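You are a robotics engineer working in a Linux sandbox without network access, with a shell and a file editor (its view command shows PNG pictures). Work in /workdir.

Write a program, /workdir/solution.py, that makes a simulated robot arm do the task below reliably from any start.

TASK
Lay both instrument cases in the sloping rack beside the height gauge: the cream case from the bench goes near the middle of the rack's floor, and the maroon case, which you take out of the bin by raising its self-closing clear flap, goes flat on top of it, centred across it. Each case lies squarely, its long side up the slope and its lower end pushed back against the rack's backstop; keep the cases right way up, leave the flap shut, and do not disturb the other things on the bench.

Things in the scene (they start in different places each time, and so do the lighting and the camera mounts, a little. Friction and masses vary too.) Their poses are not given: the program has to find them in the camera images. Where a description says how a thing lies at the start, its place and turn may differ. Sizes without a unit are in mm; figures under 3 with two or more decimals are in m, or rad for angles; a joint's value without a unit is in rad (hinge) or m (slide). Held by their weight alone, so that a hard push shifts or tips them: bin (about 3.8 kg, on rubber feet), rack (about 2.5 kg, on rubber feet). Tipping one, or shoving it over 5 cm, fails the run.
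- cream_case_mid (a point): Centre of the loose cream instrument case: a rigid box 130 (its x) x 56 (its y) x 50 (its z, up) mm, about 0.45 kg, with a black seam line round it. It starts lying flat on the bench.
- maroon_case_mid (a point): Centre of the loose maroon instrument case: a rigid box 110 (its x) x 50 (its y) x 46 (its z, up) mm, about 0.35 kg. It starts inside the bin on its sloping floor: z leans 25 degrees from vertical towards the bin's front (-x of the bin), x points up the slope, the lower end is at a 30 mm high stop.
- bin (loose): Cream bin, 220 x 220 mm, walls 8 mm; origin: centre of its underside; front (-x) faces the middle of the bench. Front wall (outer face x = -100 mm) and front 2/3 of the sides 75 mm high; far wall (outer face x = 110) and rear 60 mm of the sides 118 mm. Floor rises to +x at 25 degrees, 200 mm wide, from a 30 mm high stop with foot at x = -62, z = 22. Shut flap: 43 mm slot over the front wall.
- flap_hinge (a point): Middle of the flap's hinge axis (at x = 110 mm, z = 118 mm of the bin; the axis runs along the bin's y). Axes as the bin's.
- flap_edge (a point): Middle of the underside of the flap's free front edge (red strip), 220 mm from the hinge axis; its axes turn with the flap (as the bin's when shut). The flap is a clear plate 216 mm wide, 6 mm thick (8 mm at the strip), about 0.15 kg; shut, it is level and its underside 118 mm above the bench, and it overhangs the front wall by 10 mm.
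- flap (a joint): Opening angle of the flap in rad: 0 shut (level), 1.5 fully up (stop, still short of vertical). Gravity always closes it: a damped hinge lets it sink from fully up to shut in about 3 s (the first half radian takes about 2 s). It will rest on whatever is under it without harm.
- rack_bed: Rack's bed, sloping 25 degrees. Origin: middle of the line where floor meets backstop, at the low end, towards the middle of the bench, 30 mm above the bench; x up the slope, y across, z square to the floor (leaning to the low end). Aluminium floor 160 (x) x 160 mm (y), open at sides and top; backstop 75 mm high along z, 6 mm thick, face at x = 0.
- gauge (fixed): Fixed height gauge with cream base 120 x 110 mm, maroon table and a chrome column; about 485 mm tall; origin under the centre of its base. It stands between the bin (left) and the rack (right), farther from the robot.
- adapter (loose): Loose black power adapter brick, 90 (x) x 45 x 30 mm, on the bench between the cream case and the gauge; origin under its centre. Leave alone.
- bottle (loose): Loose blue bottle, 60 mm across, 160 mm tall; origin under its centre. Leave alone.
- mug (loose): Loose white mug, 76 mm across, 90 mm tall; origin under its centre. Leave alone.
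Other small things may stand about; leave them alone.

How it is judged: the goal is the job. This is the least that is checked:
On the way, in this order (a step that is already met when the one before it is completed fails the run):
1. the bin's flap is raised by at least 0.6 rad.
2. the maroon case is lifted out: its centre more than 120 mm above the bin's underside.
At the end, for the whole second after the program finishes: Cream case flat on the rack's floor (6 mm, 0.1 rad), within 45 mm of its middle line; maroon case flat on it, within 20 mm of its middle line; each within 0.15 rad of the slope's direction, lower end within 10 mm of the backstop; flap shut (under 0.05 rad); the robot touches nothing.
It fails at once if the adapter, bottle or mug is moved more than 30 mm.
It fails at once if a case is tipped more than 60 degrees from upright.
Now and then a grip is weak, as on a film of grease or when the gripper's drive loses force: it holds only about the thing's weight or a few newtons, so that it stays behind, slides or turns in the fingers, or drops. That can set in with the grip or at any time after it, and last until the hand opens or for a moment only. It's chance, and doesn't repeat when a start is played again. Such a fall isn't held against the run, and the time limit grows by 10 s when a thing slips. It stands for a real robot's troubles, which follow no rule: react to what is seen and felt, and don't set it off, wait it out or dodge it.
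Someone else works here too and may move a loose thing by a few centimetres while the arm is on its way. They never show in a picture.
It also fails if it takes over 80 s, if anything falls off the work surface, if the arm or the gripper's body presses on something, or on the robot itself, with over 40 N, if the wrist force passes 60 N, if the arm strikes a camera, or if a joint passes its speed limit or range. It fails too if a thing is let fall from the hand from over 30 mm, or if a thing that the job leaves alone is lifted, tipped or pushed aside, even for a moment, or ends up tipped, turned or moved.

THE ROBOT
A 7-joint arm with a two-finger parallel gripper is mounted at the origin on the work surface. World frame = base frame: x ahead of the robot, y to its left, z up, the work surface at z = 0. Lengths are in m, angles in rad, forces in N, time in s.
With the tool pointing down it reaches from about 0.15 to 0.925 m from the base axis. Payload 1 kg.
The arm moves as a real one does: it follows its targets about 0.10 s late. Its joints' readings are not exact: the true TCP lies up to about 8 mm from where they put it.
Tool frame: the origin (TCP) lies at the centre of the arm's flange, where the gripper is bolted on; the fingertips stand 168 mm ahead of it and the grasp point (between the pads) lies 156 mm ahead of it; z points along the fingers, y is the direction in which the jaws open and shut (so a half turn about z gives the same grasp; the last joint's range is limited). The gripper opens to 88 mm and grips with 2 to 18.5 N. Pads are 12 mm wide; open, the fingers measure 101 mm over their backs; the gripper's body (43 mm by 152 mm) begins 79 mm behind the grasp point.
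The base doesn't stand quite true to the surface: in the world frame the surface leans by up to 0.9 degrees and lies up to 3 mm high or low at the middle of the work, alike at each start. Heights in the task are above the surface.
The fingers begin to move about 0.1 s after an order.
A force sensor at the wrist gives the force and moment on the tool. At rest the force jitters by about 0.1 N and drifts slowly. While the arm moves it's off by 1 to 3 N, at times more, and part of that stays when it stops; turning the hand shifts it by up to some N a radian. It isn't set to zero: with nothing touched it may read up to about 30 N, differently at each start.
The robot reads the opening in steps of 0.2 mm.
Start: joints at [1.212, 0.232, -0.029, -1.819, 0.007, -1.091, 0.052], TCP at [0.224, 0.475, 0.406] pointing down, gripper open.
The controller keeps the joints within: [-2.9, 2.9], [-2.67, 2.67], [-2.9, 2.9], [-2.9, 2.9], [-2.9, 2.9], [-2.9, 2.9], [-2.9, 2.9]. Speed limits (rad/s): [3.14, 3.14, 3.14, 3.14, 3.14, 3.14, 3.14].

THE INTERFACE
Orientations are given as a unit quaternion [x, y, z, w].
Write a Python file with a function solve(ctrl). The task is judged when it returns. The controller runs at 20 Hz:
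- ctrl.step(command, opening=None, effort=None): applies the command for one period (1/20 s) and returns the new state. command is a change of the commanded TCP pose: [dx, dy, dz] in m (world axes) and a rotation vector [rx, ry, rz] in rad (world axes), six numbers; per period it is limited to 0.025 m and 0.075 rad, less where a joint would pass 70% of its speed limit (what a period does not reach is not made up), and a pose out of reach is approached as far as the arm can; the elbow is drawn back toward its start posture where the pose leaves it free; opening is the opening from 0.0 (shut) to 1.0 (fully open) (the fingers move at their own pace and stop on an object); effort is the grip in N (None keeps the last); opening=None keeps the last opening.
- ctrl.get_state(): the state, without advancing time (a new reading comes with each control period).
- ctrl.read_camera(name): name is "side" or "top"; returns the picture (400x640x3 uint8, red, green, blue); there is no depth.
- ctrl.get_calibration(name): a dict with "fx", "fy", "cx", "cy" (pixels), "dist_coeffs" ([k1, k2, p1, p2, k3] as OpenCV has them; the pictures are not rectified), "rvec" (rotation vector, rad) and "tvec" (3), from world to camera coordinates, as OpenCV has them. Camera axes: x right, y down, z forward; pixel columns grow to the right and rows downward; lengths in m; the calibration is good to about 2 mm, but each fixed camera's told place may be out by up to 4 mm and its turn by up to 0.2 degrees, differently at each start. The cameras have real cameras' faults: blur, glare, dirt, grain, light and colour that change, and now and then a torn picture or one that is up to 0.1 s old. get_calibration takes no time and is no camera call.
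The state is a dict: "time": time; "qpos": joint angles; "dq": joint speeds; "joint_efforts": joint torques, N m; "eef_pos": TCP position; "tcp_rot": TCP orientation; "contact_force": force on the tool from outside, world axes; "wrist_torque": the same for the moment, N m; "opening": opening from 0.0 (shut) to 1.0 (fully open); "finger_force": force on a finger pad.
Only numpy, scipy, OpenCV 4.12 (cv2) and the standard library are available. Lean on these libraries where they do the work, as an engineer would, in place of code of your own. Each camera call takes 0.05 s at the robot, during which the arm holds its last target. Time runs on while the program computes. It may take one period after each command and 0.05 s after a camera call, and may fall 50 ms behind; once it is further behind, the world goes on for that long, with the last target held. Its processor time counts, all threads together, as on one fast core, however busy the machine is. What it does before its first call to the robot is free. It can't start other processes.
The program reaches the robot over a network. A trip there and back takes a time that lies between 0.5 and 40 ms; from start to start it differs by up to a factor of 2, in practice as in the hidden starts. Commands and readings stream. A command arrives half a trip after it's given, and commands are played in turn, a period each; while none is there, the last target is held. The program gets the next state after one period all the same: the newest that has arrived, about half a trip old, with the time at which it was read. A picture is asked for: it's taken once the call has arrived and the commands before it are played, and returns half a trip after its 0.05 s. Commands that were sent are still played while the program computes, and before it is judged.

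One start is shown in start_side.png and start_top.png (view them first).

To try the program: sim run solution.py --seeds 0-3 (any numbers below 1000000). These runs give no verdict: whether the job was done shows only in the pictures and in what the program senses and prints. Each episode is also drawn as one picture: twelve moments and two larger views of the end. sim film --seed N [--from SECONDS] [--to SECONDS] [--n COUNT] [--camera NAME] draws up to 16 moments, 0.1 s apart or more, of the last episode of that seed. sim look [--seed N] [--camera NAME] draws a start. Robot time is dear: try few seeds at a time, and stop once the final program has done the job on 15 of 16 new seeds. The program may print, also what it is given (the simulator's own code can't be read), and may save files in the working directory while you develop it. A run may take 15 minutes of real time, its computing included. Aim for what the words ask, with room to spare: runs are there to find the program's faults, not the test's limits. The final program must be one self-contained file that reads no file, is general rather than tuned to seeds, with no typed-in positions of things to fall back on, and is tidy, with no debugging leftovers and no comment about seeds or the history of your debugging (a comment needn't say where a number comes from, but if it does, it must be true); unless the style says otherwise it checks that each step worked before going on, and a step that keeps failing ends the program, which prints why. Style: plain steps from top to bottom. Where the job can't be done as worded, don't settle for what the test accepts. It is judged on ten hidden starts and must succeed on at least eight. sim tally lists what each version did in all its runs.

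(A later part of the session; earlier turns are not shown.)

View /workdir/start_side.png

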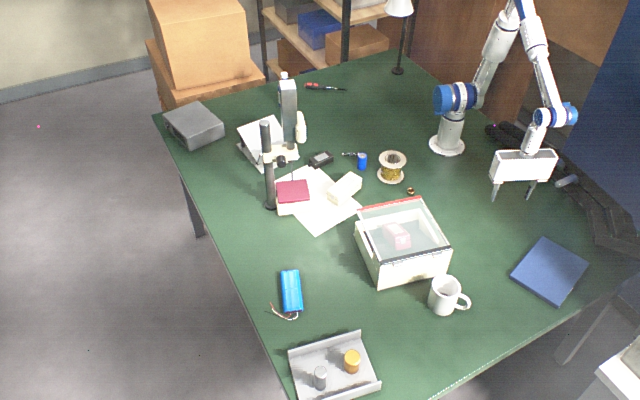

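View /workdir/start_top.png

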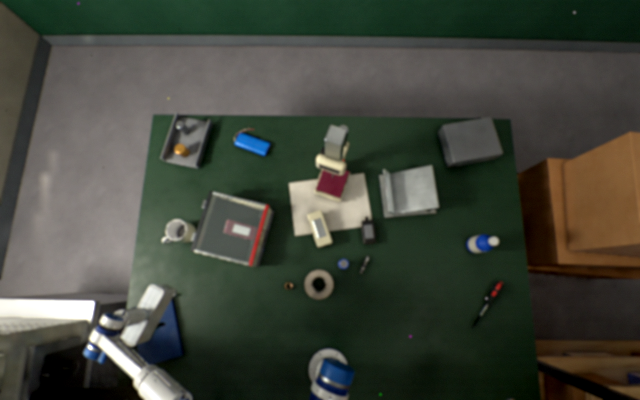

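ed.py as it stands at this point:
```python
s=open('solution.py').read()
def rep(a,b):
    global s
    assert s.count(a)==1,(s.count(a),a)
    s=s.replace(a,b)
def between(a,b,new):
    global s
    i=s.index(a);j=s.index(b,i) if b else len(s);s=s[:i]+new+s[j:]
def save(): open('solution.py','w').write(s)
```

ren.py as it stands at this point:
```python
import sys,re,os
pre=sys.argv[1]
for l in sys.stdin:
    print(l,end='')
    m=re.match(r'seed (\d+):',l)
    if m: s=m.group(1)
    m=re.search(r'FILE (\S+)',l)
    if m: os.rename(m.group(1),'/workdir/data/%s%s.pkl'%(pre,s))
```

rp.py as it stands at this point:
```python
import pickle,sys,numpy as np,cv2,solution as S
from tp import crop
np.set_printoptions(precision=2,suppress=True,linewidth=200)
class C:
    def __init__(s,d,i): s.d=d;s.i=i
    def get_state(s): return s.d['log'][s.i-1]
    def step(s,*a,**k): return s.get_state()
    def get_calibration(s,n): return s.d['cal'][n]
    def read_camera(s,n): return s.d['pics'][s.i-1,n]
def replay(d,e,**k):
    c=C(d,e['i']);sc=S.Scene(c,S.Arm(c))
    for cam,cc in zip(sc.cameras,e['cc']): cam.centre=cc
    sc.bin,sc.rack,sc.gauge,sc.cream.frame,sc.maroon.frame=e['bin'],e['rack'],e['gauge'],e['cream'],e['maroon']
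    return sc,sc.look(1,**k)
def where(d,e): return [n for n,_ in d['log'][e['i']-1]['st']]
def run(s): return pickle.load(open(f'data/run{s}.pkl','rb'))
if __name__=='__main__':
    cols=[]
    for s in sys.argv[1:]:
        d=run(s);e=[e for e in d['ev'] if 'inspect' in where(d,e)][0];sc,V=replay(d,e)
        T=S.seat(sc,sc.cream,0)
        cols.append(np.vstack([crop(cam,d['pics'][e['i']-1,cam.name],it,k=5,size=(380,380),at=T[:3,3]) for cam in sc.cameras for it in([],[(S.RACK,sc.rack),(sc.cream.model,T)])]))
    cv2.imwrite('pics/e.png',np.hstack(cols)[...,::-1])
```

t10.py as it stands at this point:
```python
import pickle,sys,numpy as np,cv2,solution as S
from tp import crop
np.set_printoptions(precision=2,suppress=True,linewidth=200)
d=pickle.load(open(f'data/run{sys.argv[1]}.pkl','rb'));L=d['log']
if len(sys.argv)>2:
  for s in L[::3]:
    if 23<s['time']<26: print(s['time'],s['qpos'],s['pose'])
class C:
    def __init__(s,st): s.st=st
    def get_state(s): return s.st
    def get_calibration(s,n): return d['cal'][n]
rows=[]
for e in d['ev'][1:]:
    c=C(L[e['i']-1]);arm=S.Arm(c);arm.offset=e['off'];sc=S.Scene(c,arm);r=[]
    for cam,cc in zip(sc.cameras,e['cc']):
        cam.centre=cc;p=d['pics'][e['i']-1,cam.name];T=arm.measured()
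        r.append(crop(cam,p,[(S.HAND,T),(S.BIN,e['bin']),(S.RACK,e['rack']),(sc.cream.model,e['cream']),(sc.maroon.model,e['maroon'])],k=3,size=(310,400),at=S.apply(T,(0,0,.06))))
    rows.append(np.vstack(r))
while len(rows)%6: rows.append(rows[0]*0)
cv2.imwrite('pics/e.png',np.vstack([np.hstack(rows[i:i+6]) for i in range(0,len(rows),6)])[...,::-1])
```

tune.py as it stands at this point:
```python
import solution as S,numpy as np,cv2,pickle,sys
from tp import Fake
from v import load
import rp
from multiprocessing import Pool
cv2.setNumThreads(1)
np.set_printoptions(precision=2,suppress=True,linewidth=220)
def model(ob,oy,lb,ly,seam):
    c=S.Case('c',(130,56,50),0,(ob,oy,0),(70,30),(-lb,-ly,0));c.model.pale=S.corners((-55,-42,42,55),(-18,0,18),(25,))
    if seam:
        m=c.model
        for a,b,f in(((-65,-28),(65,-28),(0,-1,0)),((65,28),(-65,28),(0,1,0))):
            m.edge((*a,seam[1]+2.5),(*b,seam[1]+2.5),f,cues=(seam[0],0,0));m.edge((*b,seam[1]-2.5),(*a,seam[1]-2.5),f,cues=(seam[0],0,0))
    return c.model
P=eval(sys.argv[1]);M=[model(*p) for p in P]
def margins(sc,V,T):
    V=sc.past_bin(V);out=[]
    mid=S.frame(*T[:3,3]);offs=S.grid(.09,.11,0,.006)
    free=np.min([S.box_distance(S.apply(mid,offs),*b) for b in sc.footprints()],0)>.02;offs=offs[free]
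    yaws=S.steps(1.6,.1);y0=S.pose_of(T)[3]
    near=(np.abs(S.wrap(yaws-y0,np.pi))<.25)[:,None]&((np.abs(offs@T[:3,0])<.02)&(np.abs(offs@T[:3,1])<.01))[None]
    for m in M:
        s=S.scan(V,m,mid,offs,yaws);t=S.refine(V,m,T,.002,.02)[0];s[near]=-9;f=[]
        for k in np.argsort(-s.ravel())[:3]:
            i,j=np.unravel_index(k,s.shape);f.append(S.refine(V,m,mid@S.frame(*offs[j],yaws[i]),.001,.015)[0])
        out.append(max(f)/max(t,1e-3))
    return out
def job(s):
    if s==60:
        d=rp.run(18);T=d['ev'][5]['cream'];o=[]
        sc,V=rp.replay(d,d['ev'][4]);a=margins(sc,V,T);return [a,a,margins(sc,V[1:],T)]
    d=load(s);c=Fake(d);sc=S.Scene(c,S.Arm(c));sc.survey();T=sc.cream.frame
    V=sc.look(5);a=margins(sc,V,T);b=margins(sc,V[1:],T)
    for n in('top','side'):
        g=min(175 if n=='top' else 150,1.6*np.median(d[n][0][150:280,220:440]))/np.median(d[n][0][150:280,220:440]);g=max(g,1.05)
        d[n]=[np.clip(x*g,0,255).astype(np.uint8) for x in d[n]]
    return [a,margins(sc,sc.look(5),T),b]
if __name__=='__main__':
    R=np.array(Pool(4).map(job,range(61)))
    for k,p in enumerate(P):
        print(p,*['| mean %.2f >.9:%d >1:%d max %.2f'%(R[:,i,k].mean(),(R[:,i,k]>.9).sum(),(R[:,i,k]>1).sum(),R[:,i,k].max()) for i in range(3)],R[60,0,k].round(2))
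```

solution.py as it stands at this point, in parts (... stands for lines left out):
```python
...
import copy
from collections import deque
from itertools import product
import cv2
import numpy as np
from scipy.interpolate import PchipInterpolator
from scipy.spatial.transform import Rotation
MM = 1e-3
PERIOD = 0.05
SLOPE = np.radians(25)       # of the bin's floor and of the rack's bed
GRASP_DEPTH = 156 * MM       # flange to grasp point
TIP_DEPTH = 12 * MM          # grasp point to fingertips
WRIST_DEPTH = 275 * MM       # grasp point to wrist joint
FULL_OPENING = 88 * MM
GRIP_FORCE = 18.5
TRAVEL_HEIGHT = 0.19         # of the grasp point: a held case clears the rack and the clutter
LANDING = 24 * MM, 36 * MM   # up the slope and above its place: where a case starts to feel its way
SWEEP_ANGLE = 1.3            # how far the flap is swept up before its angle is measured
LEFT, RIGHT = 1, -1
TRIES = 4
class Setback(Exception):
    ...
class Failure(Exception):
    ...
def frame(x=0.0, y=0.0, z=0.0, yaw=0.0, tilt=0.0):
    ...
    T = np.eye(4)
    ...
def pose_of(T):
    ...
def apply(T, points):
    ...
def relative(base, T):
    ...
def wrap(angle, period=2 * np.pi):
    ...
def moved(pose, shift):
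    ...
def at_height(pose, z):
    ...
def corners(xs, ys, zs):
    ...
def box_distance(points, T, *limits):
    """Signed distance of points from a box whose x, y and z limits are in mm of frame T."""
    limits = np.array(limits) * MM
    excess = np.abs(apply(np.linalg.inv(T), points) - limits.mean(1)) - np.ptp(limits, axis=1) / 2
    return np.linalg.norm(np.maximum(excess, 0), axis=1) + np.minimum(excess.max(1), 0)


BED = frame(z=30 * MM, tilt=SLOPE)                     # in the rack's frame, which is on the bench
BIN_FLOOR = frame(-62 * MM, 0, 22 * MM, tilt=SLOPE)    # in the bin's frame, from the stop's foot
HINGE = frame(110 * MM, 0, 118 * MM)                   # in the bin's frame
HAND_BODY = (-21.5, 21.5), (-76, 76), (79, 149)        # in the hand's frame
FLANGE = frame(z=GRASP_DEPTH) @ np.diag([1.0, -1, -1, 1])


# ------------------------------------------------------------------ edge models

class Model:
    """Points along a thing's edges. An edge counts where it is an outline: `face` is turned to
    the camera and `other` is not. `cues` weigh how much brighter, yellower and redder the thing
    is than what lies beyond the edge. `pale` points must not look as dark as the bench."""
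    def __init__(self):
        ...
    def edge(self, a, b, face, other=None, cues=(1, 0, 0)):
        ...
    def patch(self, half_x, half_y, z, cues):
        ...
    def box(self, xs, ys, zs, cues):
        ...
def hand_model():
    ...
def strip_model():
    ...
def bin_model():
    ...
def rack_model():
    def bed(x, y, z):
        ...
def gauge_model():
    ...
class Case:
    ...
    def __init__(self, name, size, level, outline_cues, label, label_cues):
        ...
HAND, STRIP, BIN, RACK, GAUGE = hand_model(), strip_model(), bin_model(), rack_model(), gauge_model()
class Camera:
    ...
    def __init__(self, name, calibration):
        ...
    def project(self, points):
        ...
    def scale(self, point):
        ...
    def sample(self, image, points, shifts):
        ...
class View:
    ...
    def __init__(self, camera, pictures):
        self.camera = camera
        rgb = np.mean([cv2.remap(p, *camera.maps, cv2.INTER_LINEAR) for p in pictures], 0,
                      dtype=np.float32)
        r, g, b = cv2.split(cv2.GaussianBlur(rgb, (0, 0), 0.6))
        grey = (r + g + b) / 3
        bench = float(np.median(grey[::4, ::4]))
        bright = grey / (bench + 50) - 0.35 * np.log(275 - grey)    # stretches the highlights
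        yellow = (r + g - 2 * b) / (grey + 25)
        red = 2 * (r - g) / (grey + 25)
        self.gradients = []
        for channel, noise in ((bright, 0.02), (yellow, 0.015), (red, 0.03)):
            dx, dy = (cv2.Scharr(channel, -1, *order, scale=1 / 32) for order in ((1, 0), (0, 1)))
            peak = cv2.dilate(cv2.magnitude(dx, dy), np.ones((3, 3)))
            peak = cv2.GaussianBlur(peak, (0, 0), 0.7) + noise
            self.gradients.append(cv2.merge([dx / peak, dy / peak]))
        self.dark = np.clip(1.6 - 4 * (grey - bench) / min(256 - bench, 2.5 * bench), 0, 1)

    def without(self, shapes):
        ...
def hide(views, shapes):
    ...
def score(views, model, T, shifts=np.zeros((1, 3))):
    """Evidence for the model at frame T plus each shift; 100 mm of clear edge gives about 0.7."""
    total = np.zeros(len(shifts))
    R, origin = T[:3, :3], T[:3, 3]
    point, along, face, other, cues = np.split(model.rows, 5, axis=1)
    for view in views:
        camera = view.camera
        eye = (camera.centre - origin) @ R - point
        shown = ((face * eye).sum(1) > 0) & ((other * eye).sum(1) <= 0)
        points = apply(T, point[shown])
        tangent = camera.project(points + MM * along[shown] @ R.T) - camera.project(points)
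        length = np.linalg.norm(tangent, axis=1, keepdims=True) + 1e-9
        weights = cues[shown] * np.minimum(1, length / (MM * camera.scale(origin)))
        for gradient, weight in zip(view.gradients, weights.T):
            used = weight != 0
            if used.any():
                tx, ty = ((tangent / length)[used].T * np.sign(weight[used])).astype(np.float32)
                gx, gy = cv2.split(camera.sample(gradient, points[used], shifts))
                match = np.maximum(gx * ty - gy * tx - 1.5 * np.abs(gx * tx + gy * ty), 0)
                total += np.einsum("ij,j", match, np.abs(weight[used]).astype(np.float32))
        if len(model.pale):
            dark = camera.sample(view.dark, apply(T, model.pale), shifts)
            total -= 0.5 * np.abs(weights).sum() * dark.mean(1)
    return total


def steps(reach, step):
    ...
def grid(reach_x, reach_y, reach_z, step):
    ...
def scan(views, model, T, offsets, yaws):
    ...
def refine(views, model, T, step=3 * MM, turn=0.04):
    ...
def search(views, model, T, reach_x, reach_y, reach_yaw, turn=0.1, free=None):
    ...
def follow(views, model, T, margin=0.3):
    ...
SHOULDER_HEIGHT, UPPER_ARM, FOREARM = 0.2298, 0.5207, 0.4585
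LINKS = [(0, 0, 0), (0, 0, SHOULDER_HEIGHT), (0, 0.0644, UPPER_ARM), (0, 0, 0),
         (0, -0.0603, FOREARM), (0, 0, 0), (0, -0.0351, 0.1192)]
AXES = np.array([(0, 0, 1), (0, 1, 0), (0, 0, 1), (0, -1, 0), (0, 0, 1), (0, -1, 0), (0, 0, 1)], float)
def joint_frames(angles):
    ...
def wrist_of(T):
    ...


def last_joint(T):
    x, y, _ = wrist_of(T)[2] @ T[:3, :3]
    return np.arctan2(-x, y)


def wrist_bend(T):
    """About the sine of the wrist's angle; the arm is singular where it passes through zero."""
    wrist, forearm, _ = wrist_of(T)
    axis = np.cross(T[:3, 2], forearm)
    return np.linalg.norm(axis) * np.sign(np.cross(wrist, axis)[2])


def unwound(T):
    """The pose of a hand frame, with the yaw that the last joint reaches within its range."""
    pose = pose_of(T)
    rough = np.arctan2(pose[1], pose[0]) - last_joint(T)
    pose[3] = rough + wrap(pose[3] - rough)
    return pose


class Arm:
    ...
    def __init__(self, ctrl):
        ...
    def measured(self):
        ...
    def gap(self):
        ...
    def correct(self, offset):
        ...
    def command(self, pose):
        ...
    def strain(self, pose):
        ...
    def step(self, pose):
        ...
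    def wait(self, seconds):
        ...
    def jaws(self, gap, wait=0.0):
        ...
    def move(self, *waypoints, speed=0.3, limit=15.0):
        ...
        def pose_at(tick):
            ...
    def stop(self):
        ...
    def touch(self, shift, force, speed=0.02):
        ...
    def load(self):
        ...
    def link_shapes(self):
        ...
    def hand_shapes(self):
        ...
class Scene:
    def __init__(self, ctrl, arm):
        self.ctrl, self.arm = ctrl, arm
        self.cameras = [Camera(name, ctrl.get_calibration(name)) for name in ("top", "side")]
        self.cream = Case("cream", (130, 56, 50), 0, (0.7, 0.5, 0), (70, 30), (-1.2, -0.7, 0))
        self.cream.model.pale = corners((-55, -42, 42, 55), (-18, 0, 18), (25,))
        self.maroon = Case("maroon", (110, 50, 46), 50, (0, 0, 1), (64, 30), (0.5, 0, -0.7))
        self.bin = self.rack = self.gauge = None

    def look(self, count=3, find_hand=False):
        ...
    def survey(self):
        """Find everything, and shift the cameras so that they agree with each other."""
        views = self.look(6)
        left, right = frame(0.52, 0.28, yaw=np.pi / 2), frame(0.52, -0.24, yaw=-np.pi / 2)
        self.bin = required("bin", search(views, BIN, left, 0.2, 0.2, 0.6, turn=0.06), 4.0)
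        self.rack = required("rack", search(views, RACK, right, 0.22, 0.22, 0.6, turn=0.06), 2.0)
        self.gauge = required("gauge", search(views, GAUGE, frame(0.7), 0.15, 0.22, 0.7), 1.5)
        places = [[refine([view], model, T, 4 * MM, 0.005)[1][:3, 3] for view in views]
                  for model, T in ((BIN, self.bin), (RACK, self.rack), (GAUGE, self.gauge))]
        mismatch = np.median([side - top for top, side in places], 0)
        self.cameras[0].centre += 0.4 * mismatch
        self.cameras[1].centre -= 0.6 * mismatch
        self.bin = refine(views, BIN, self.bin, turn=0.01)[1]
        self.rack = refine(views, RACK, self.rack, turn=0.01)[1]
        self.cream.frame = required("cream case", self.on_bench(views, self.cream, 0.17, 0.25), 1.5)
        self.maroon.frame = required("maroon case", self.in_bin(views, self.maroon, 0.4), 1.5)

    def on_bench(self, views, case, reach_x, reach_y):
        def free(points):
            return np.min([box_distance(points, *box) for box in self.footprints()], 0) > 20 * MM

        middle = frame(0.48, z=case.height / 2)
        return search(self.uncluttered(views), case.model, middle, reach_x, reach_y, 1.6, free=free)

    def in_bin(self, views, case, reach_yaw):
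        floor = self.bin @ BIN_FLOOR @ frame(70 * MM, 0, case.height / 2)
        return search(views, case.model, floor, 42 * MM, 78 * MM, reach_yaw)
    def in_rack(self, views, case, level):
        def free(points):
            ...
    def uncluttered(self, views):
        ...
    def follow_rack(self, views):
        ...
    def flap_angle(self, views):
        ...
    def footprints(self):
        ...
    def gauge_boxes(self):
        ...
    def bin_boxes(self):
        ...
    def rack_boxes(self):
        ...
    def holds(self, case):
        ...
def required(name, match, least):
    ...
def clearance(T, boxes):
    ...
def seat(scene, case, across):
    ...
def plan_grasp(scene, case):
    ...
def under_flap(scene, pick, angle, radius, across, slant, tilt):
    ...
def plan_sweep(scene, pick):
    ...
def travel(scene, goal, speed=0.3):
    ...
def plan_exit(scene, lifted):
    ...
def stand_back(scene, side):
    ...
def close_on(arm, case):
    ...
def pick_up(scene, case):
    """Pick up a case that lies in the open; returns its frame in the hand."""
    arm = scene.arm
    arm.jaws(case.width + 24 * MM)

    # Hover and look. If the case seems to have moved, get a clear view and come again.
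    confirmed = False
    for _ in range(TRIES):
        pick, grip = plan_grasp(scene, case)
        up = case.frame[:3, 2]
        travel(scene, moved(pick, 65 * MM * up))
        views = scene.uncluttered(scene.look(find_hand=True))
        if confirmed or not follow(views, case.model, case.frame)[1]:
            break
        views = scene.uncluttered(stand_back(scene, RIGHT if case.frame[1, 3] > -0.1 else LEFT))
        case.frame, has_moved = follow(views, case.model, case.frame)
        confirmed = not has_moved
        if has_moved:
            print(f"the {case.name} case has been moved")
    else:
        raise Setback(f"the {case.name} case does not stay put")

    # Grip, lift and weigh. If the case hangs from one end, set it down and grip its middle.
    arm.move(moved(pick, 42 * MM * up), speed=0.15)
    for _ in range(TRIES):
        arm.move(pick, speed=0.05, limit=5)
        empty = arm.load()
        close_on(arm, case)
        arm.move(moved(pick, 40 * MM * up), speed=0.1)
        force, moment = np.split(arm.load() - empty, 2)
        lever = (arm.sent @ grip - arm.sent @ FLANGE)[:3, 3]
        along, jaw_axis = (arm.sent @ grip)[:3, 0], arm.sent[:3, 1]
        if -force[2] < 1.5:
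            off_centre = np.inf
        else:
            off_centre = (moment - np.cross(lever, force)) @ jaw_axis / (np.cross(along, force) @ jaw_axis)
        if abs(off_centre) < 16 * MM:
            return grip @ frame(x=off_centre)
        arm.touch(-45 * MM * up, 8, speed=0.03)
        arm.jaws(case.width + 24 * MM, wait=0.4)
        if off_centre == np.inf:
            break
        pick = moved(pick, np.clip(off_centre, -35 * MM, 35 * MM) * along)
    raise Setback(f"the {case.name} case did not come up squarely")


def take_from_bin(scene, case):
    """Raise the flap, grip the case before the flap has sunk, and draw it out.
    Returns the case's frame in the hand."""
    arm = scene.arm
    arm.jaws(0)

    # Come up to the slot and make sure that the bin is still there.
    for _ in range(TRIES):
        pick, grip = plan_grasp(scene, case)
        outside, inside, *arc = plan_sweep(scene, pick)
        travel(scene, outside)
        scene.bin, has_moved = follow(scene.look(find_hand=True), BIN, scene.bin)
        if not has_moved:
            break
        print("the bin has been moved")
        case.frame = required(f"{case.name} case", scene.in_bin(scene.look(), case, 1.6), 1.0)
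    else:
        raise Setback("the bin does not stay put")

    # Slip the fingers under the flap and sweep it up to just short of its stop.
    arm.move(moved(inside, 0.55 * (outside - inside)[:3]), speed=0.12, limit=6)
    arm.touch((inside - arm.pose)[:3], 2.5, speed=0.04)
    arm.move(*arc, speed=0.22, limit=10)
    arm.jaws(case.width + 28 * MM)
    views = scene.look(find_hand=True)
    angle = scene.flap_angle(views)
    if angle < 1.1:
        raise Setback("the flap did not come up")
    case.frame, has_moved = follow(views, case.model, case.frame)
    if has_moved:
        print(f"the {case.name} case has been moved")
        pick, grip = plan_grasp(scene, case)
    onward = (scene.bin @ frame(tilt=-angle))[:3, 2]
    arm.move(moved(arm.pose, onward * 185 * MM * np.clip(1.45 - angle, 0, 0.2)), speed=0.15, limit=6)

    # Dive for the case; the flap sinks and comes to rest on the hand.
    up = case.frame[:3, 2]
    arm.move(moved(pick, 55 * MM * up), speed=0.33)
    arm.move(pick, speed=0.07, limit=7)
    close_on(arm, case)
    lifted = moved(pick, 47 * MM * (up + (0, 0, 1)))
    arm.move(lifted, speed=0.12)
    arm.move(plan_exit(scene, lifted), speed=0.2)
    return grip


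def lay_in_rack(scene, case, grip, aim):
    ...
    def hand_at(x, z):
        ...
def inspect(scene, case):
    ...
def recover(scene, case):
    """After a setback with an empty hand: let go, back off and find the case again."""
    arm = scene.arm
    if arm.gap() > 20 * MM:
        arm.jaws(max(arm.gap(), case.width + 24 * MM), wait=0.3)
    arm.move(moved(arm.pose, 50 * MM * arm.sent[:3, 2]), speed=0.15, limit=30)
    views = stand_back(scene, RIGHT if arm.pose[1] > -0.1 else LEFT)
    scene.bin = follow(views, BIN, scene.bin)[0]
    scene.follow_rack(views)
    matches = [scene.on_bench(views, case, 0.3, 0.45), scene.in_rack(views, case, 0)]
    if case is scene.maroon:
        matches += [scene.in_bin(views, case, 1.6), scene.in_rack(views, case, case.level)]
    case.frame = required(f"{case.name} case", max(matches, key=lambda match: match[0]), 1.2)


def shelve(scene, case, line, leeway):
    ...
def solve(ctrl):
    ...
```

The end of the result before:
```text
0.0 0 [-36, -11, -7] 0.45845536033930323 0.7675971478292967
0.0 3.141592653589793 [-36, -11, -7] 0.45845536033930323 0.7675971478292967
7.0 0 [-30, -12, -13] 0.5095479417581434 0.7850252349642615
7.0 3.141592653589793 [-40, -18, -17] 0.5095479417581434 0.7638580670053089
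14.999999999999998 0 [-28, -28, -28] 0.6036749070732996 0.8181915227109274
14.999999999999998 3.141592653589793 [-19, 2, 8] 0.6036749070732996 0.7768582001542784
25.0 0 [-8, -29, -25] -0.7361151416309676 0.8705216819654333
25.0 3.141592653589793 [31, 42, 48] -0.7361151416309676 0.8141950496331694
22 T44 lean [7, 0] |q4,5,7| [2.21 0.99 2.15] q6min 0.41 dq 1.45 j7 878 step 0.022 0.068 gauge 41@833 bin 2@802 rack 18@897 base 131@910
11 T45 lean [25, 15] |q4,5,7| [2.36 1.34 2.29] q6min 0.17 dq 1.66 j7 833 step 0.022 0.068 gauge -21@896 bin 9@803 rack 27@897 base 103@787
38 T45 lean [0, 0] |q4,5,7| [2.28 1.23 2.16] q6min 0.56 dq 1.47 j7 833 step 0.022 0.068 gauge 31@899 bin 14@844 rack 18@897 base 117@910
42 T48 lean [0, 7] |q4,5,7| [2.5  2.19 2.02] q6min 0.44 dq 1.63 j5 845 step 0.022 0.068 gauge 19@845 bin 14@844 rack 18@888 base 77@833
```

```bash
cd /workdir; python3 - <<'E'
from ed import *
between("def wrist_bend","def unwound",'''def wrist_bend(T):
    """The sine of the angle between forearm and hand; the arm is singular where it is zero."""
    return np.linalg.norm(np.cross(T[:3, 2], wrist_of(T)[1]))


''')
save()
E
export OMP_NUM_THREADS=1 OPENBLAS_NUM_THREADS=1; seq 0 59 | xargs -P4 -n15 python3 mock.py | sort -n > mock.txt; python3 - <<'E'
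import re
for l in open('/workdir/mock.txt'):
    g=lambda k:float(re.search(k+r' (-?[\d.]+)',l).group(1))
    if g('gauge')<30 or g('bin')<12 or g('rack')<15 or g('q6min')<.2 or g('dq')>1.9: print(l,end='')
E
unset OMP_NUM_THREADS OPENBLAS_NUM_THREADS; python3 mkdbg.py; sim run dbg.py --seeds 11,18,22,9 | python3 ren.py run
```

```text
10 T46 lean [7, 0] |q4,5,7| [2.31 1.5  2.26] q6min 0.41 dq 1.52 j7 831 step 0.022 0.068 gauge 28@893 bin 14@842 rack 18@895 base 112@908
11 T45 lean [25, 25] |q4,5,7| [2.36 1.53 2.29] q6min 0.17 dq 1.66 j7 831 step 0.022 0.068 gauge 27@894 bin 9@801 rack 27@895 base 103@785
22 T44 lean [7, 0] |q4,5,7| [2.21 0.99 2.15] q6min 0.41 dq 1.45 j7 876 step 0.022 0.068 gauge 41@831 bin 2@800 rack 18@895 base 131@908
23 T44 lean [0, 0] |q4,5,7| [2.26 1.52 2.3 ] q6min 0.40 dq 1.42 j7 831 step 0.022 0.068 gauge 70@785 bin 14@842 rack 13@800 base 122@842
42 T48 lean [0, 7] |q4,5,7| [2.5  2.19 2.02] q6min 0.44 dq 1.63 j5 843 step 0.022 0.068 gauge 19@843 bin 14@842 rack 18@886 base 77@831
52 T43 lean [15, 0] |q4,5,7| [2.25 1.71 2.41] q6min 0.38 dq 1.45 j7 843 step 0.022 0.068 gauge 28@908 bin 14@842 rack 17@785 base 123@841
56 T46 lean [0, 0] |q4,5,7| [2.32 1.81 2.2 ] q6min 0.55 dq 1.53 j7 831 step 0.022 0.068 gauge 19@858 bin 14@842 rack 18@895 base 110@831
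seed 11: ran (53.36 s, 1.16 s of it while the program computed)
  peaks (forces smoothed over 0.04 s; joint_speed as a share of its limit): {'wrist_N': 11.06, 'joint_speed': 0.57}
  printed:
    cream case: felt home, but too pale to see
    maroon case: 0 mm from the backstop, 4 mm from the middle line, turned -0.00 rad
    done
    offsets [(0.9, [0, 0, 0]), (5.1, [-1, 2, 2]), (18.4, [0, 0, 0]), (28.1, [0, 0, 0]), (30.9, [3, -1, 8]), (34.7, [3, 0, 9]), (42.4, [0, 0, 0]), (51.5, [0, 0, 0]), (52.1, [0, 0, 0])]
    FILE /workdir/data/tmp_78dedc3b.pkl
seed 18: ran (63.18 s, 7.49 s of it while the program computed)
  peaks (forces smoothed over 0.04 s; joint_speed as a share of its limit): {'wrist_N': 27.19, 'joint_speed': 0.38}; upsets: ['cream_case was moved 35 mm at 3.8 s']
  printed:
    the cream case has been moved
    at 16 s the hand ran into something
    at 30 s the hand ran into something
    at 41 s the jaws closed to 23 mm, not on the cream case
    at 55 s the jaws closed to 23 mm, not on the cream case
    stopped: could not lay the cream case in 4 tries
    offsets [(0.9, [0, 0, 0]), (5.3, [-3, -1, -5]), (7.9, [0, 0, 0]), (10.3, [2, 4, 0]), (12.8, [0, 0, 0]), (15.2, [1, 3, 0]), (19.6, [0, 0, 0]), (23.5, [1, 2, -2]), (26.1, [0, 0, 0]), (28.5, [1, 3, -1]), (33.0, [0, 0, 0]), (38.9, [-2, 8, 1]), (46.7, [0, 0, 0]), (52.5, [-2, 8, -1]), (60.4, [0, 0, 0])]
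    FILE /workdir/data/tmp_5d1119ca.pkl
seed 22: ran (48.11 s, 1.38 s of it while the program computed)
  peaks (forces smoothed over 0.04 s; joint_speed as a share of its limit): {'wrist_N': 16.72, 'joint_speed': 0.44}
  printed:
    cream case: 0 mm from the backstop, -3 mm from the middle line, turned -0.03 rad
    maroon case: 0 mm from the backstop, -2 mm from the middle line, turned 0.02 rad
    done
    offsets [(0.9, [0, 0, 0]), (5.2, [-2, -1, 4]), (11.6, [0, 0, 0]), (20.9, [0, 0, 0]), (26.2, [-1, -1, 1]), (30.3, [3, 1, 6]), (37.6, [0, 0, 0]), (46.2, [0, 0, 0]), (46.8, [0, 0, 0])]
    FILE /workdir/data/tmp_714c9a83.pkl
seed 9: ran (48.27 s, 1.27 s of it while the program computed)
  peaks (forces smoothed over 0.04 s; joint_speed as a share of its limit): {'wrist_N': 18.5, 'joint_speed': 0.54}; upsets: ['cream_case was moved 22 mm at 3.9 s']
  printed:
    the cream case has been moved
    cream case: 0 mm from the backstop, 6 mm from the middle line, turned -0.01 rad
    maroon case: 0 mm from the backstop, 7 mm from the middle line, turned 0.01 rad
    done
    offsets [(0.9, [0, 0, 0]), (5.2, [6, 5, 1]), (7.9, [0, 0, 0]), (10.4, [7, 5, 1]), (15.9, [0, 0, 0]), (24.4, [0, 0, 0]), (27.0, [5, 1, 2]), (31.1, [5, 7, 7]), (38.4, [0, 0, 0]), (46.4, [0, 0, 0]), (47.0, [0, 0, 0])]
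    FILE /workdir/data/tmp_bb0db216.pkl
seed 9 drawn, picture: /workdir/pics/film_72_9.png
seed 11 drawn, picture: /workdir/pics/film_72_11.png
seed 18 drawn, picture: /workdir/pics/film_72_18.png
seed 22 drawn, picture: /workdir/pics/film_72_22.png
4 run
```

```bash
cd /workdir; cat > t14.py <<'E'
from rp import *
d=run(sys.argv[1]);idx=list(map(int,sys.argv[2:]));cols=[]
for k in idx:
    e=d['ev'][k];sc,V=replay(d,e);T=d['ev'][min(k+1,len(d['ev'])-1)]['cream'];U=sc.uncluttered(V)
    print(k,where(d,e)[-3:],S.pose_of(T)*[1e3,1e3,1e3,1,1],[S.score([u],sc.cream.model,T).round(2) for u in U],sc.on_bench(V,sc.cream,.3,.45)[0])
    at=d['ev'][1]['cream'][:3,3];col=[]
    for cam,u in zip(sc.cameras,U):
        p=d['pics'][e['i']-1,cam.name]
        col.append(crop(cam,((p/255.)**4*255).astype(np.uint8),[(sc.cream.model,T)],k=5,size=(380,340),at=at))
        g=np.clip(np.dstack([np.linalg.norm(x,axis=2) for x in u.gradients])*255,0,255).astype(np.uint8)
        col.append(cv2.getRectSubPix(cv2.resize(g,None,fx=5,fy=5),(380,340),tuple(map(float,cam.project(at[None])[0]*5))))
    cols.append(np.vstack(col))
cv2.imwrite('pics/e.png',np.hstack(cols)[...,::-1])
E
python3 t14.py 18 2 4 6 8 10
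```

View /workdir/pics/e.png

```text
2 ['stand_back', 'pick_up', 'shelve'] [515.06  -7.17  25.     1.64   0.  ] [array([0.81]), array([0.65])] 1.4736883560214848
4 ['stand_back', 'pick_up', 'shelve'] [515.06  -7.17  25.     1.64   0.  ] [array([0.84]), array([0.64])] 1.5038861963174597
6 ['stand_back', 'recover', 'shelve'] [517.78  -1.21  25.    -1.53   0.  ] [array([1.14]), array([0.47])] 1.6092427670955658
8 ['stand_back', 'pick_up', 'shelve'] [517.78  -1.21  25.    -1.53   0.  ] [array([1.12]), array([0.4])] 1.5399253368377686
10 ['stand_back', 'recover', 'shelve'] [780.05 333.19  25.    -0.37   0.  ] [array([0.66]), array([0.89])] 1.55023157203463
```

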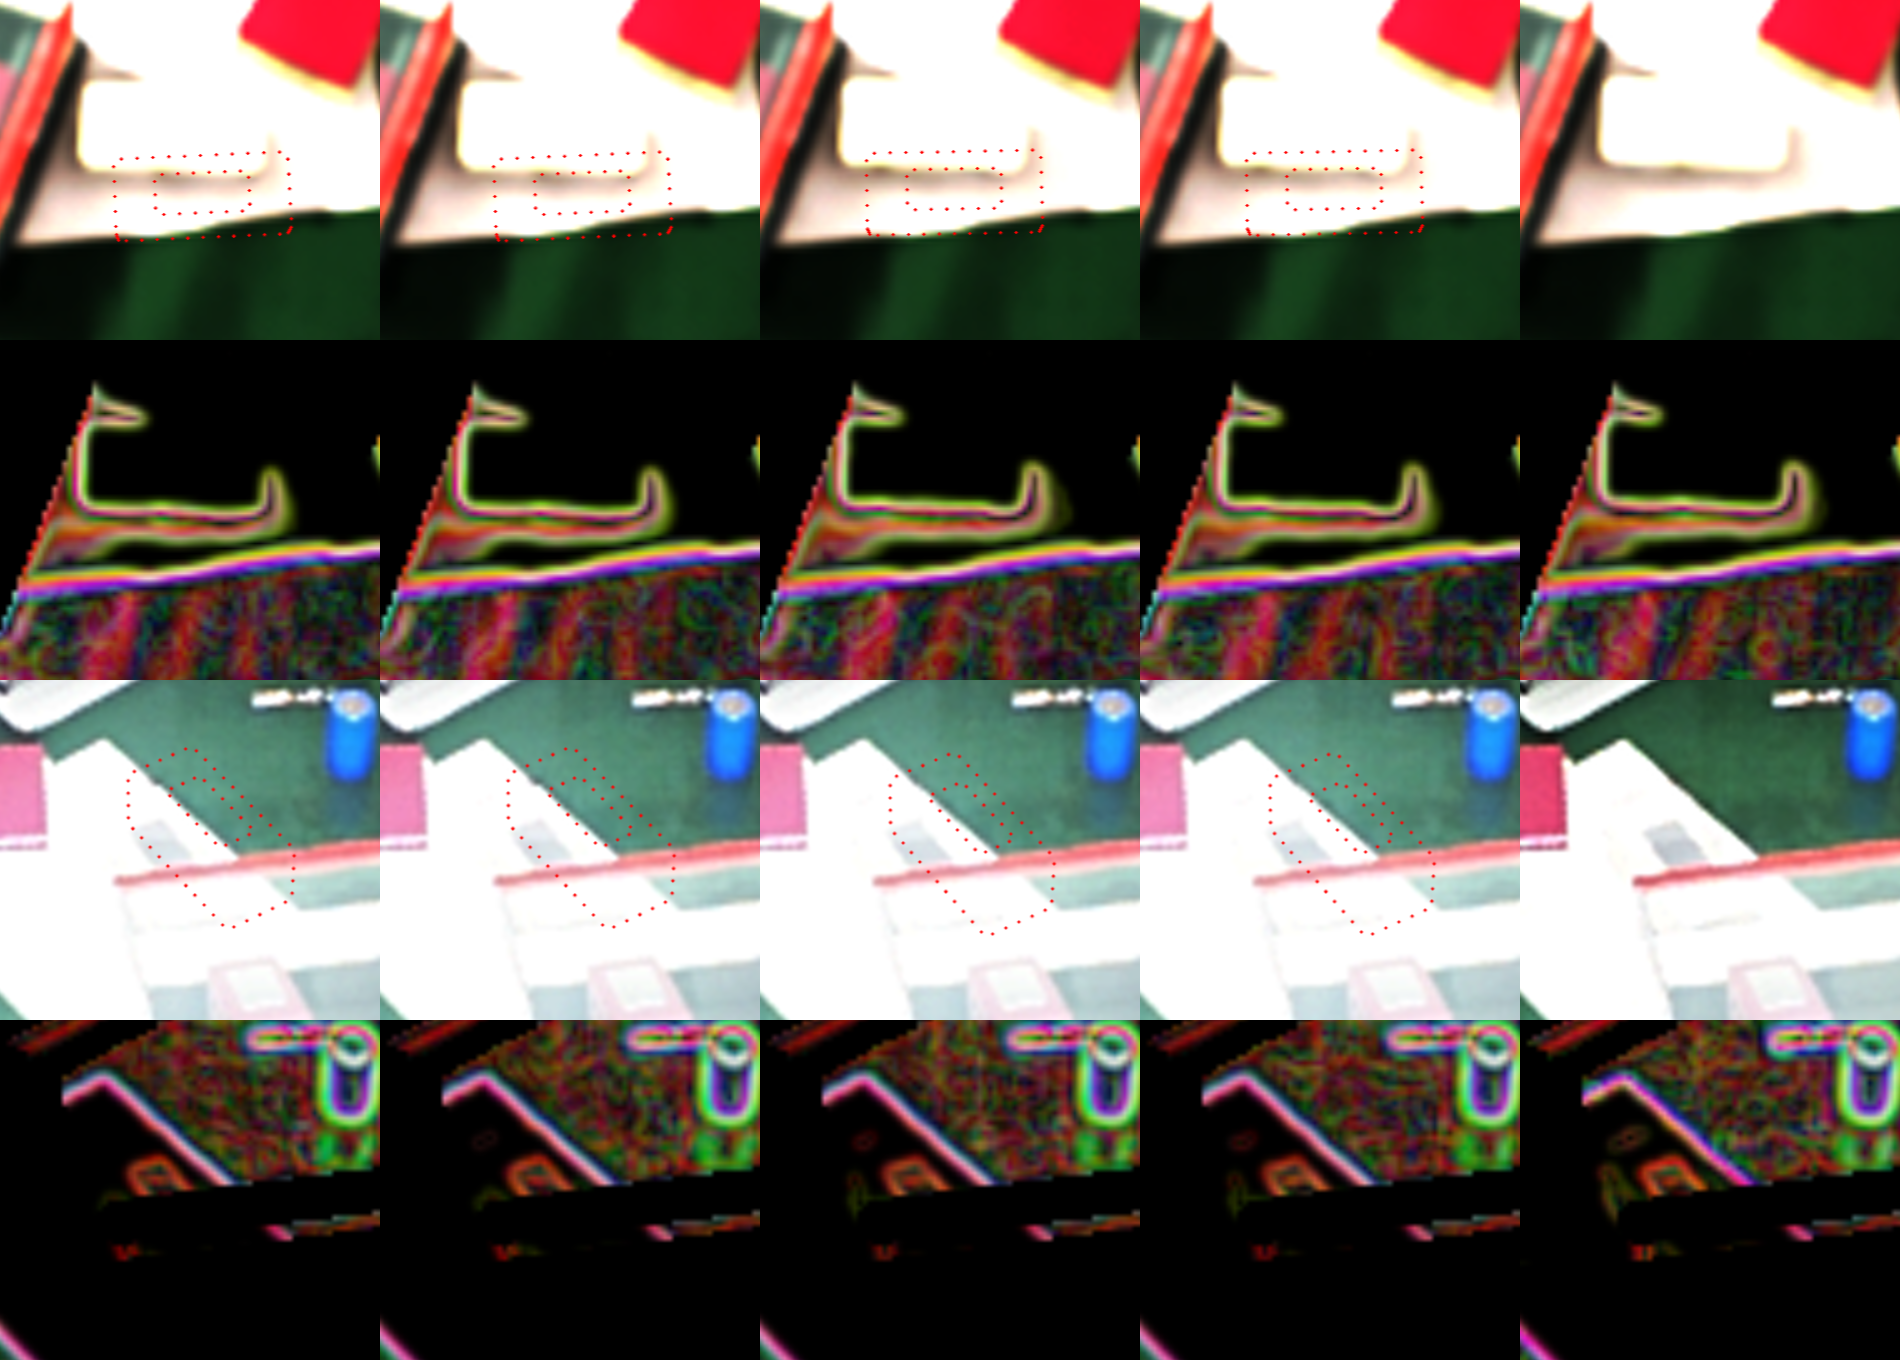

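```bash
cd /workdir; cp data/run18.pkl data/run18b.pkl; python3 - <<'E'
from ed import *
rep("        self.dark = np.clip(1.6 - 4 * (grey - bench) / min(256 - bench, 2.5 * bench), 0, 1)\n",
"""        dark = 1.6 - 4 * (grey - bench) / min(256 - bench, 2.5 * bench)
        green = 3 * red / min(float(np.median(red[::4, ::4])), -0.08) - 1.3
        self.bare = np.clip(np.maximum(dark, green), 0, 1)    # 1 where it looks like the bench
""")
import ed
ed.s=ed.s.replace("view.dark","view.bare").replace("self.dark","self.bare").replace("            dark = camera.sample(view.bare","            bare = camera.sample(view.bare").replace("dark.mean(1)","bare.mean(1)").replace("must not look as dark as the bench","must not look like the bare bench")
save()
s=open('tune.py').read()
i=s.index("def model(");j=s.index("P=eval")
s=s[:i]+'''def model(ob,oy,lb,ly,halo,pale):
    c=S.Case('c',(130,56,50),0,(ob,oy,0),(70,30),(-lb,-ly,0));c.model.pale=S.corners((-55,-42,42,55),(-18,0,18),(25,))
    if pale>0: c.model.pale=np.vstack([c.model.pale,S.corners((-25,0,25),(-21,21),(25,))])
    if pale>1: c.model.pale=np.vstack([c.model.pale,S.corners((-45,0,45),(-15,15),(-8,))])
    if halo: h=halo[1];c.model.box((-65-h,65+h),(-28-h,28+h),(-25,25),(halo[0],0,0))
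    return c.model
'''+s[j:]
i=s.index("    if s==60:");j=s.index("    d=load(s);c=Fake")
s=s[:i]+'''    if s>=60:
        d=rp.run('18b');T=S.frame(.5645,.018,.025,1.54)
        sc,V=rp.replay(d,d['ev'][2*(s-59)]);a=margins(sc,V,T);return [a,a,a]
'''+s[j:]
s=s.replace("range(61)","range(65)").replace("R[60,0,k]","R[60:,0,k]").replace("R[:,i,k]","R[:60,i,k]").replace("offs=S.grid(.09,.11,0,.006)","offs=S.grid(.1,.13,0,.006)")
open('tune.py','w').write(s)
E
export OMP_NUM_THREADS=1 OPENBLAS_NUM_THREADS=1; time python3 tune.py "[(.7,.5,1.2,.7,0,0),(.7,.5,1.2,.7,0,1),(.7,.5,1.2,.7,0,2),(.6,.5,1.2,.7,(.3,5),1),(.6,.5,1.2,.7,(.5,5),1),(.6,.5,1.2,.7,(.4,6.5),2),(.6,.7,1.2,.7,(.4,5),2),(.6,.5,1.6,.7,(.4,5),2),(.6,.3,1,.5,(.4,5),2)]"
```

```text
multiprocessing.pool.RemoteTraceback: 
"""
Traceback (most recent call last):
  File "/workdir/tune.py", line 32, in job
    V=sc.look(5);a=margins(sc,V,T);b=margins(sc,V[1:],T)
                   ~~~~~~~^^^^^^^^
  File "/workdir/tune.py", line 16, in margins
    V=sc.past_bin(V);out=[]
      ^^^^^^^^^^^
AttributeError: 'Scene' object has no attribute 'past_bin'
"""

The above exception was the direct cause of the following exception:

Traceback (most recent call last):
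  File "/workdir/tune.py", line 38, in <module>
    R=np.array(Pool(4).map(job,range(65)))
               ~~~~~~~~~~~^^^^^^^^^^^^^^^
AttributeError: 'Scene' object has no attribute 'past_bin'

real	0m3.908s
user	0m12.166s
sys	0m1.389s
```

```bash
cd /workdir; sed -i 's/past_bin/uncluttered/' tune.py; export OMP_NUM_THREADS=1 OPENBLAS_NUM_THREADS=1; time python3 tune.py "[(.7,.5,1.2,.7,0,0),(.7,.5,1.2,.7,0,1),(.7,.5,1.2,.7,0,2),(.6,.5,1.2,.7,(.3,5),1),(.6,.5,1.2,.7,(.5,5),1),(.6,.5,1.2,.7,(.4,6.5),2),(.6,.7,1.2,.7,(.4,5),2),(.6,.5,1.6,.7,(.4,5),2),(.6,.3,1,.5,(.4,5),2)]"
```

```text
(0.7, 0.5, 1.2, 0.7, 0, 0) | mean 0.57 >.9:0 >1:0 max 0.77 | mean 0.64 >.9:5 >1:3 max 1.66 | mean 0.59 >.9:1 >1:1 max 1.26 [0.85 0.83 0.82 0.85 0.74]
(0.7, 0.5, 1.2, 0.7, 0, 1) | mean 0.57 >.9:0 >1:0 max 0.77 | mean 0.61 >.9:5 >1:2 max 1.64 | mean 0.59 >.9:1 >1:1 max 1.26 [0.85 0.83 0.82 0.85 0.74]
(0.7, 0.5, 1.2, 0.7, 0, 2) | mean 0.58 >.9:0 >1:0 max 0.77 | mean 0.62 >.9:5 >1:2 max 1.64 | mean 0.59 >.9:1 >1:1 max 1.26 [0.85 0.83 0.82 0.85 0.74]
(0.6, 0.5, 1.2, 0.7, (0.3, 5), 1) | mean 0.58 >.9:0 >1:0 max 0.79 | mean 0.63 >.9:5 >1:4 max 1.75 | mean 0.61 >.9:1 >1:1 max 1.24 [0.84 0.82 0.81 0.82 0.76]
(0.6, 0.5, 1.2, 0.7, (0.5, 5), 1) | mean 0.60 >.9:0 >1:0 max 0.84 | mean 0.66 >.9:5 >1:4 max 1.76 | mean 0.63 >.9:1 >1:1 max 1.28 [0.83 0.81 0.8  0.79 0.9 ]
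(0.6, 0.5, 1.2, 0.7, (0.4, 6.5), 2) | mean 0.62 >.9:0 >1:0 max 0.79 | mean 0.68 >.9:5 >1:4 max 1.77 | mean 0.62 >.9:1 >1:1 max 1.25 [0.86 0.84 0.83 0.84 0.85]
(0.6, 0.7, 1.2, 0.7, (0.4, 5), 2) | mean 0.61 >.9:0 >1:0 max 0.81 | mean 0.67 >.9:5 >1:4 max 1.70 | mean 0.62 >.9:1 >1:1 max 1.11 [0.89 0.87 0.88 0.89 0.8 ]
(0.6, 0.5, 1.6, 0.7, (0.4, 5), 2) | mean 0.59 >.9:0 >1:0 max 0.78 | mean 0.65 >.9:5 >1:4 max 1.76 | mean 0.62 >.9:1 >1:1 max 1.49 [0.81 0.8  0.79 0.78 0.74]
(0.6, 0.3, 1, 0.5, (0.4, 5), 2) | mean 0.60 >.9:0 >1:0 max 0.85 | mean 0.66 >.9:5 >1:4 max 1.82 | mean 0.63 >.9:1 >1:1 max 1.45 [0.79 0.77 0.75 0.76 0.88]

real	1m14.079s
user	4m46.426s
sys	0m1.928s
```

```bash
cd /workdir; python3 - <<'E'
from ed import *
rep("        self.cream.model.pale = corners((-55, -42, 42, 55), (-18, 0, 18), (25,))\n","        self.cream.model.pale = np.vstack([corners((-55, -42, 42, 55), (-18, 0, 18), (25,)),\n                                           corners((-25, 0, 25), (-21, 21), (25,))])\n")
rep("def on_bench(self, views, case, reach_x, reach_y):","def on_bench(self, views, case, around, reach):")
rep("middle = frame(0.48, z=case.height / 2)","middle = frame(*around[:2], case.height / 2)")
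rep("middle, reach_x, reach_y, 1.6, free=free)","middle, *reach, 1.6, free=free)")
rep('''        self.cream.frame = required("cream case", self.on_bench(views, self.cream, 0.17, 0.25), 1.5)
''','''        between = self.on_bench(views, self.cream, (self.bin + self.rack)[:2, 3] / 2, (0.2, 0.26))
        self.cream.frame = required("cream case", between, 1.2)
''')
rep('''    arm = scene.arm
    if arm.gap() > 20 * MM:''','''    arm = scene.arm
    places = arm.pose, case.frame[:, 3]
    if arm.gap() > 20 * MM:''')
rep("    matches = [scene.on_bench(views, case, 0.3, 0.45), scene.in_rack(views, case, 0)]","    matches = [scene.on_bench(views, case, place, (0.16, 0.16)) for place in places]\n    matches.append(scene.in_rack(views, case, 0))")
save()
E
export OMP_NUM_THREADS=1 OPENBLAS_NUM_THREADS=1; cp res2.pkl res.pkl; python3 tp.py | cut -c1-125 | awk '{print}' | head -60 > tp.txt; python3 - <<'E'
import pickle,numpy as np
a,b=[pickle.load(open(f'/workdir/{f}.pkl','rb')) for f in('res','res2')]
print({k:round(max(np.abs(a[s][k][:3,3]-b[s][k][:3,3]).max() for s in a)*1e3,1) for k in 'brcmg'})
E
unset OMP_NUM_THREADS OPENBLAS_NUM_THREADS; python3 mkdbg.py; sim run dbg.py --seeds 100-107 | python3 ren.py run | grep -v "FILE\|printed:"
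```

```text
{'b': np.float64(0.0), 'r': np.float64(0.7), 'c': np.float64(4.3), 'm': np.float64(0.4), 'g': np.float64(0.0)}
seed 100: ran (62.18 s, 1.82 s of it while the program computed)
  peaks (forces smoothed over 0.04 s; joint_speed as a share of its limit): {'wrist_N': 9.59, 'joint_speed': 0.53}
    cream case: felt home, but too pale to see
    at 33 s the case slipped out of the fingers
    maroon case: 0 mm from the backstop, 3 mm from the middle line, turned -0.02 rad
    done
    offsets [(0.9, [0, 0, 0]), (6.5, [3, 1, 7]), (12.7, [0, 0, 0]), (22.6, [0, 0, 0]), (25.4, [-2, -5, 4]), (29.4, [-1, -1, 4]), (36.6, [0, 0, 0]), (39.5, [-1, -4, 5]), (43.4, [-1, -1, 4]), (51.3, [0, 0, 0]), (60.3, [0, 0, 0]), (60.8, [0, 0, 0])]
seed 101: ran (46.43 s, 1.23 s of it while the program computed)
  peaks (forces smoothed over 0.04 s; joint_speed as a share of its limit): {'wrist_N': 14.58, 'joint_speed': 0.52}
    cream case: felt home, but too pale to see
    maroon case: 0 mm from the backstop, 4 mm from the middle line, turned -0.02 rad
    done
    offsets [(0.9, [0, 0, 0]), (5.0, [-1, -2, 1]), (11.5, [0, 0, 0]), (19.9, [0, 0, 0]), (25.0, [2, -3, 0]), (29.2, [4, 1, 3]), (36.2, [0, 0, 0]), (44.6, [0, 0, 0]), (45.1, [0, 0, 0])]
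seed 102: ran (53.21 s, 1.53 s of it while the program computed)
  peaks (forces smoothed over 0.04 s; joint_speed as a share of its limit): {'wrist_N': 15.59, 'joint_speed': 0.47}; upsets: ['cream_case was moved 26 mm at 3.3 s']
    the cream case has been moved
    cream case: felt home, but too pale to see
    maroon case: 0 mm from the backstop, 1 mm from the middle line, turned -0.02 rad
    done
    offsets [(0.9, [0, 0, 0]), (5.1, [1, 2, 5]), (7.5, [0, 0, 0]), (9.8, [4, 5, 8]), (16.4, [0, 0, 0]), (25.4, [0, 0, 0]), (30.8, [1, 0, 5]), (35.0, [2, 4, 4]), (42.8, [0, 0, 0]), (51.3, [0, 0, 0]), (51.9, [0, 0, 0])]
seed 103: ran (50.73 s, 1.52 s of it while the program computed)
  peaks (forces smoothed over 0.04 s; joint_speed as a share of its limit): {'wrist_N': 9.48, 'joint_speed': 0.53}; upsets: ['cream_case was moved 18 mm at 3.7 s']
    the cream case has been moved
    cream case: 0 mm from the backstop, 8 mm from the middle line, turned -0.01 rad
    maroon case: 0 mm from the backstop, 5 mm from the middle line, turned -0.06 rad
    done
    offsets [(0.9, [0, 0, 0]), (5.4, [0, 8, 4]), (7.9, [0, 0, 0]), (10.2, [-1, 5, 1]), (16.3, [0, 0, 0]), (25.5, [0, 0, 0]), (28.3, [0, 2, 4]), (32.3, [-2, 6, 6]), (39.9, [0, 0, 0]), (48.8, [0, 0, 0]), (49.4, [0, 0, 0])]
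seed 104: ran (48.68 s, 1.58 s of it while the program computed)
  peaks (forces smoothed over 0.04 s; joint_speed as a share of its limit): {'wrist_N': 14.83, 'joint_speed': 0.43}
    cream case: 0 mm from the backstop, -1 mm from the middle line, turned 0.01 rad
    maroon case: 0 mm from the backstop, -2 mm from the middle line, turned -0.01 rad
    done
    offsets [(0.9, [0, 0, 0]), (5.2, [-4, 0, 4]), (11.3, [0, 0, 0]), (20.7, [0, 0, 0]), (26.1, [-5, -6, 5]), (30.2, [-5, 1, 5]), (38.0, [0, 0, 0]), (46.8, [0, 0, 0]), (47.3, [0, 0, 0])]
seed 105: ran (66.33 s, 1.84 s of it while the program computed)
  peaks (forces smoothed over 0.04 s; joint_speed as a share of its limit): {'wrist_N': 11.53, 'joint_speed': 0.58}; upsets: ['cream_case was moved 29 mm at 4.2 s']
    the cream case has been moved
    cream case: felt home, but too pale to see
    at 37 s the case slipped out of the fingers
    maroon case: 0 mm from the backstop, 8 mm from the middle line, turned 0.03 rad
    done
    offsets [(0.9, [0, 0, 0]), (5.8, [4, 5, 4]), (8.3, [0, 0, 0]), (10.7, [5, 5, 4]), (16.9, [0, 0, 0]), (26.3, [0, 0, 0]), (29.3, [0, 3, 8]), (33.3, [4, 4, 5]), (40.9, [0, 0, 0]), (44.0, [1, 3, 7]), (48.1, [3, 4, 4]), (55.7, [0, 0, 0]), (64.4, [0, 0, 0]), (65.0, [0, 0, 0])]
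seed 106: ran (46.13 s, 1.39 s of it while the program computed)
  peaks (forces smoothed over 0.04 s; joint_speed as a share of its limit): {'wrist_N': 14.29, 'joint_speed': 0.41}
    cream case: 0 mm from the backstop, 4 mm from the middle line, turned 0.01 rad
    maroon case: 0 mm from the backstop, 4 mm from the middle line, turned -0.02 rad
    done
    offsets [(0.9, [0, 0, 0]), (4.9, [-1, -1, 1]), (10.7, [0, 0, 0]), (19.6, [0, 0, 0]), (24.7, [-1, -5, -2]), (28.8, [0, 2, 3]), (36.2, [0, 0, 0]), (44.3, [0, 0, 0]), (44.8, [0, 0, 0])]
seed 107: ran (48.28 s, 1.48 s of it while the program computed)
  peaks (forces smoothed over 0.04 s; joint_speed as a share of its limit): {'wrist_N': 17.21, 'joint_speed': 0.47}
    cream case: 0 mm from the backstop, 3 mm from the middle line, turned -0.00 rad
    maroon case: 0 mm from the backstop, 2 mm from the middle line, turned -0.01 rad
    done
    offsets [(0.9, [0, 0, 0]), (5.4, [1, 1, 4]), (11.8, [0, 0, 0]), (20.7, [0, 0, 0]), (26.0, [0, -4, 2]), (30.1, [-1, 2, 5]), (37.9, [0, 0, 0]), (46.4, [0, 0, 0]), (47.0, [0, 0, 0])]
seed 100 drawn, picture: /workdir/pics/film_80_100.png
seed 101 drawn, picture: /workdir/pics/film_80_101.png
seed 102 drawn, picture: /workdir/pics/film_80_102.png
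seed 103 drawn, picture: /workdir/pics/film_80_103.png
seed 104 drawn, picture: /workdir/pics/film_80_104.png
seed 105 drawn, picture: /workdir/pics/film_80_105.png
seed 106 drawn, picture: /workdir/pics/film_80_106.png
seed 107 drawn, picture: /workdir/pics/film_80_107.png
8 run
```

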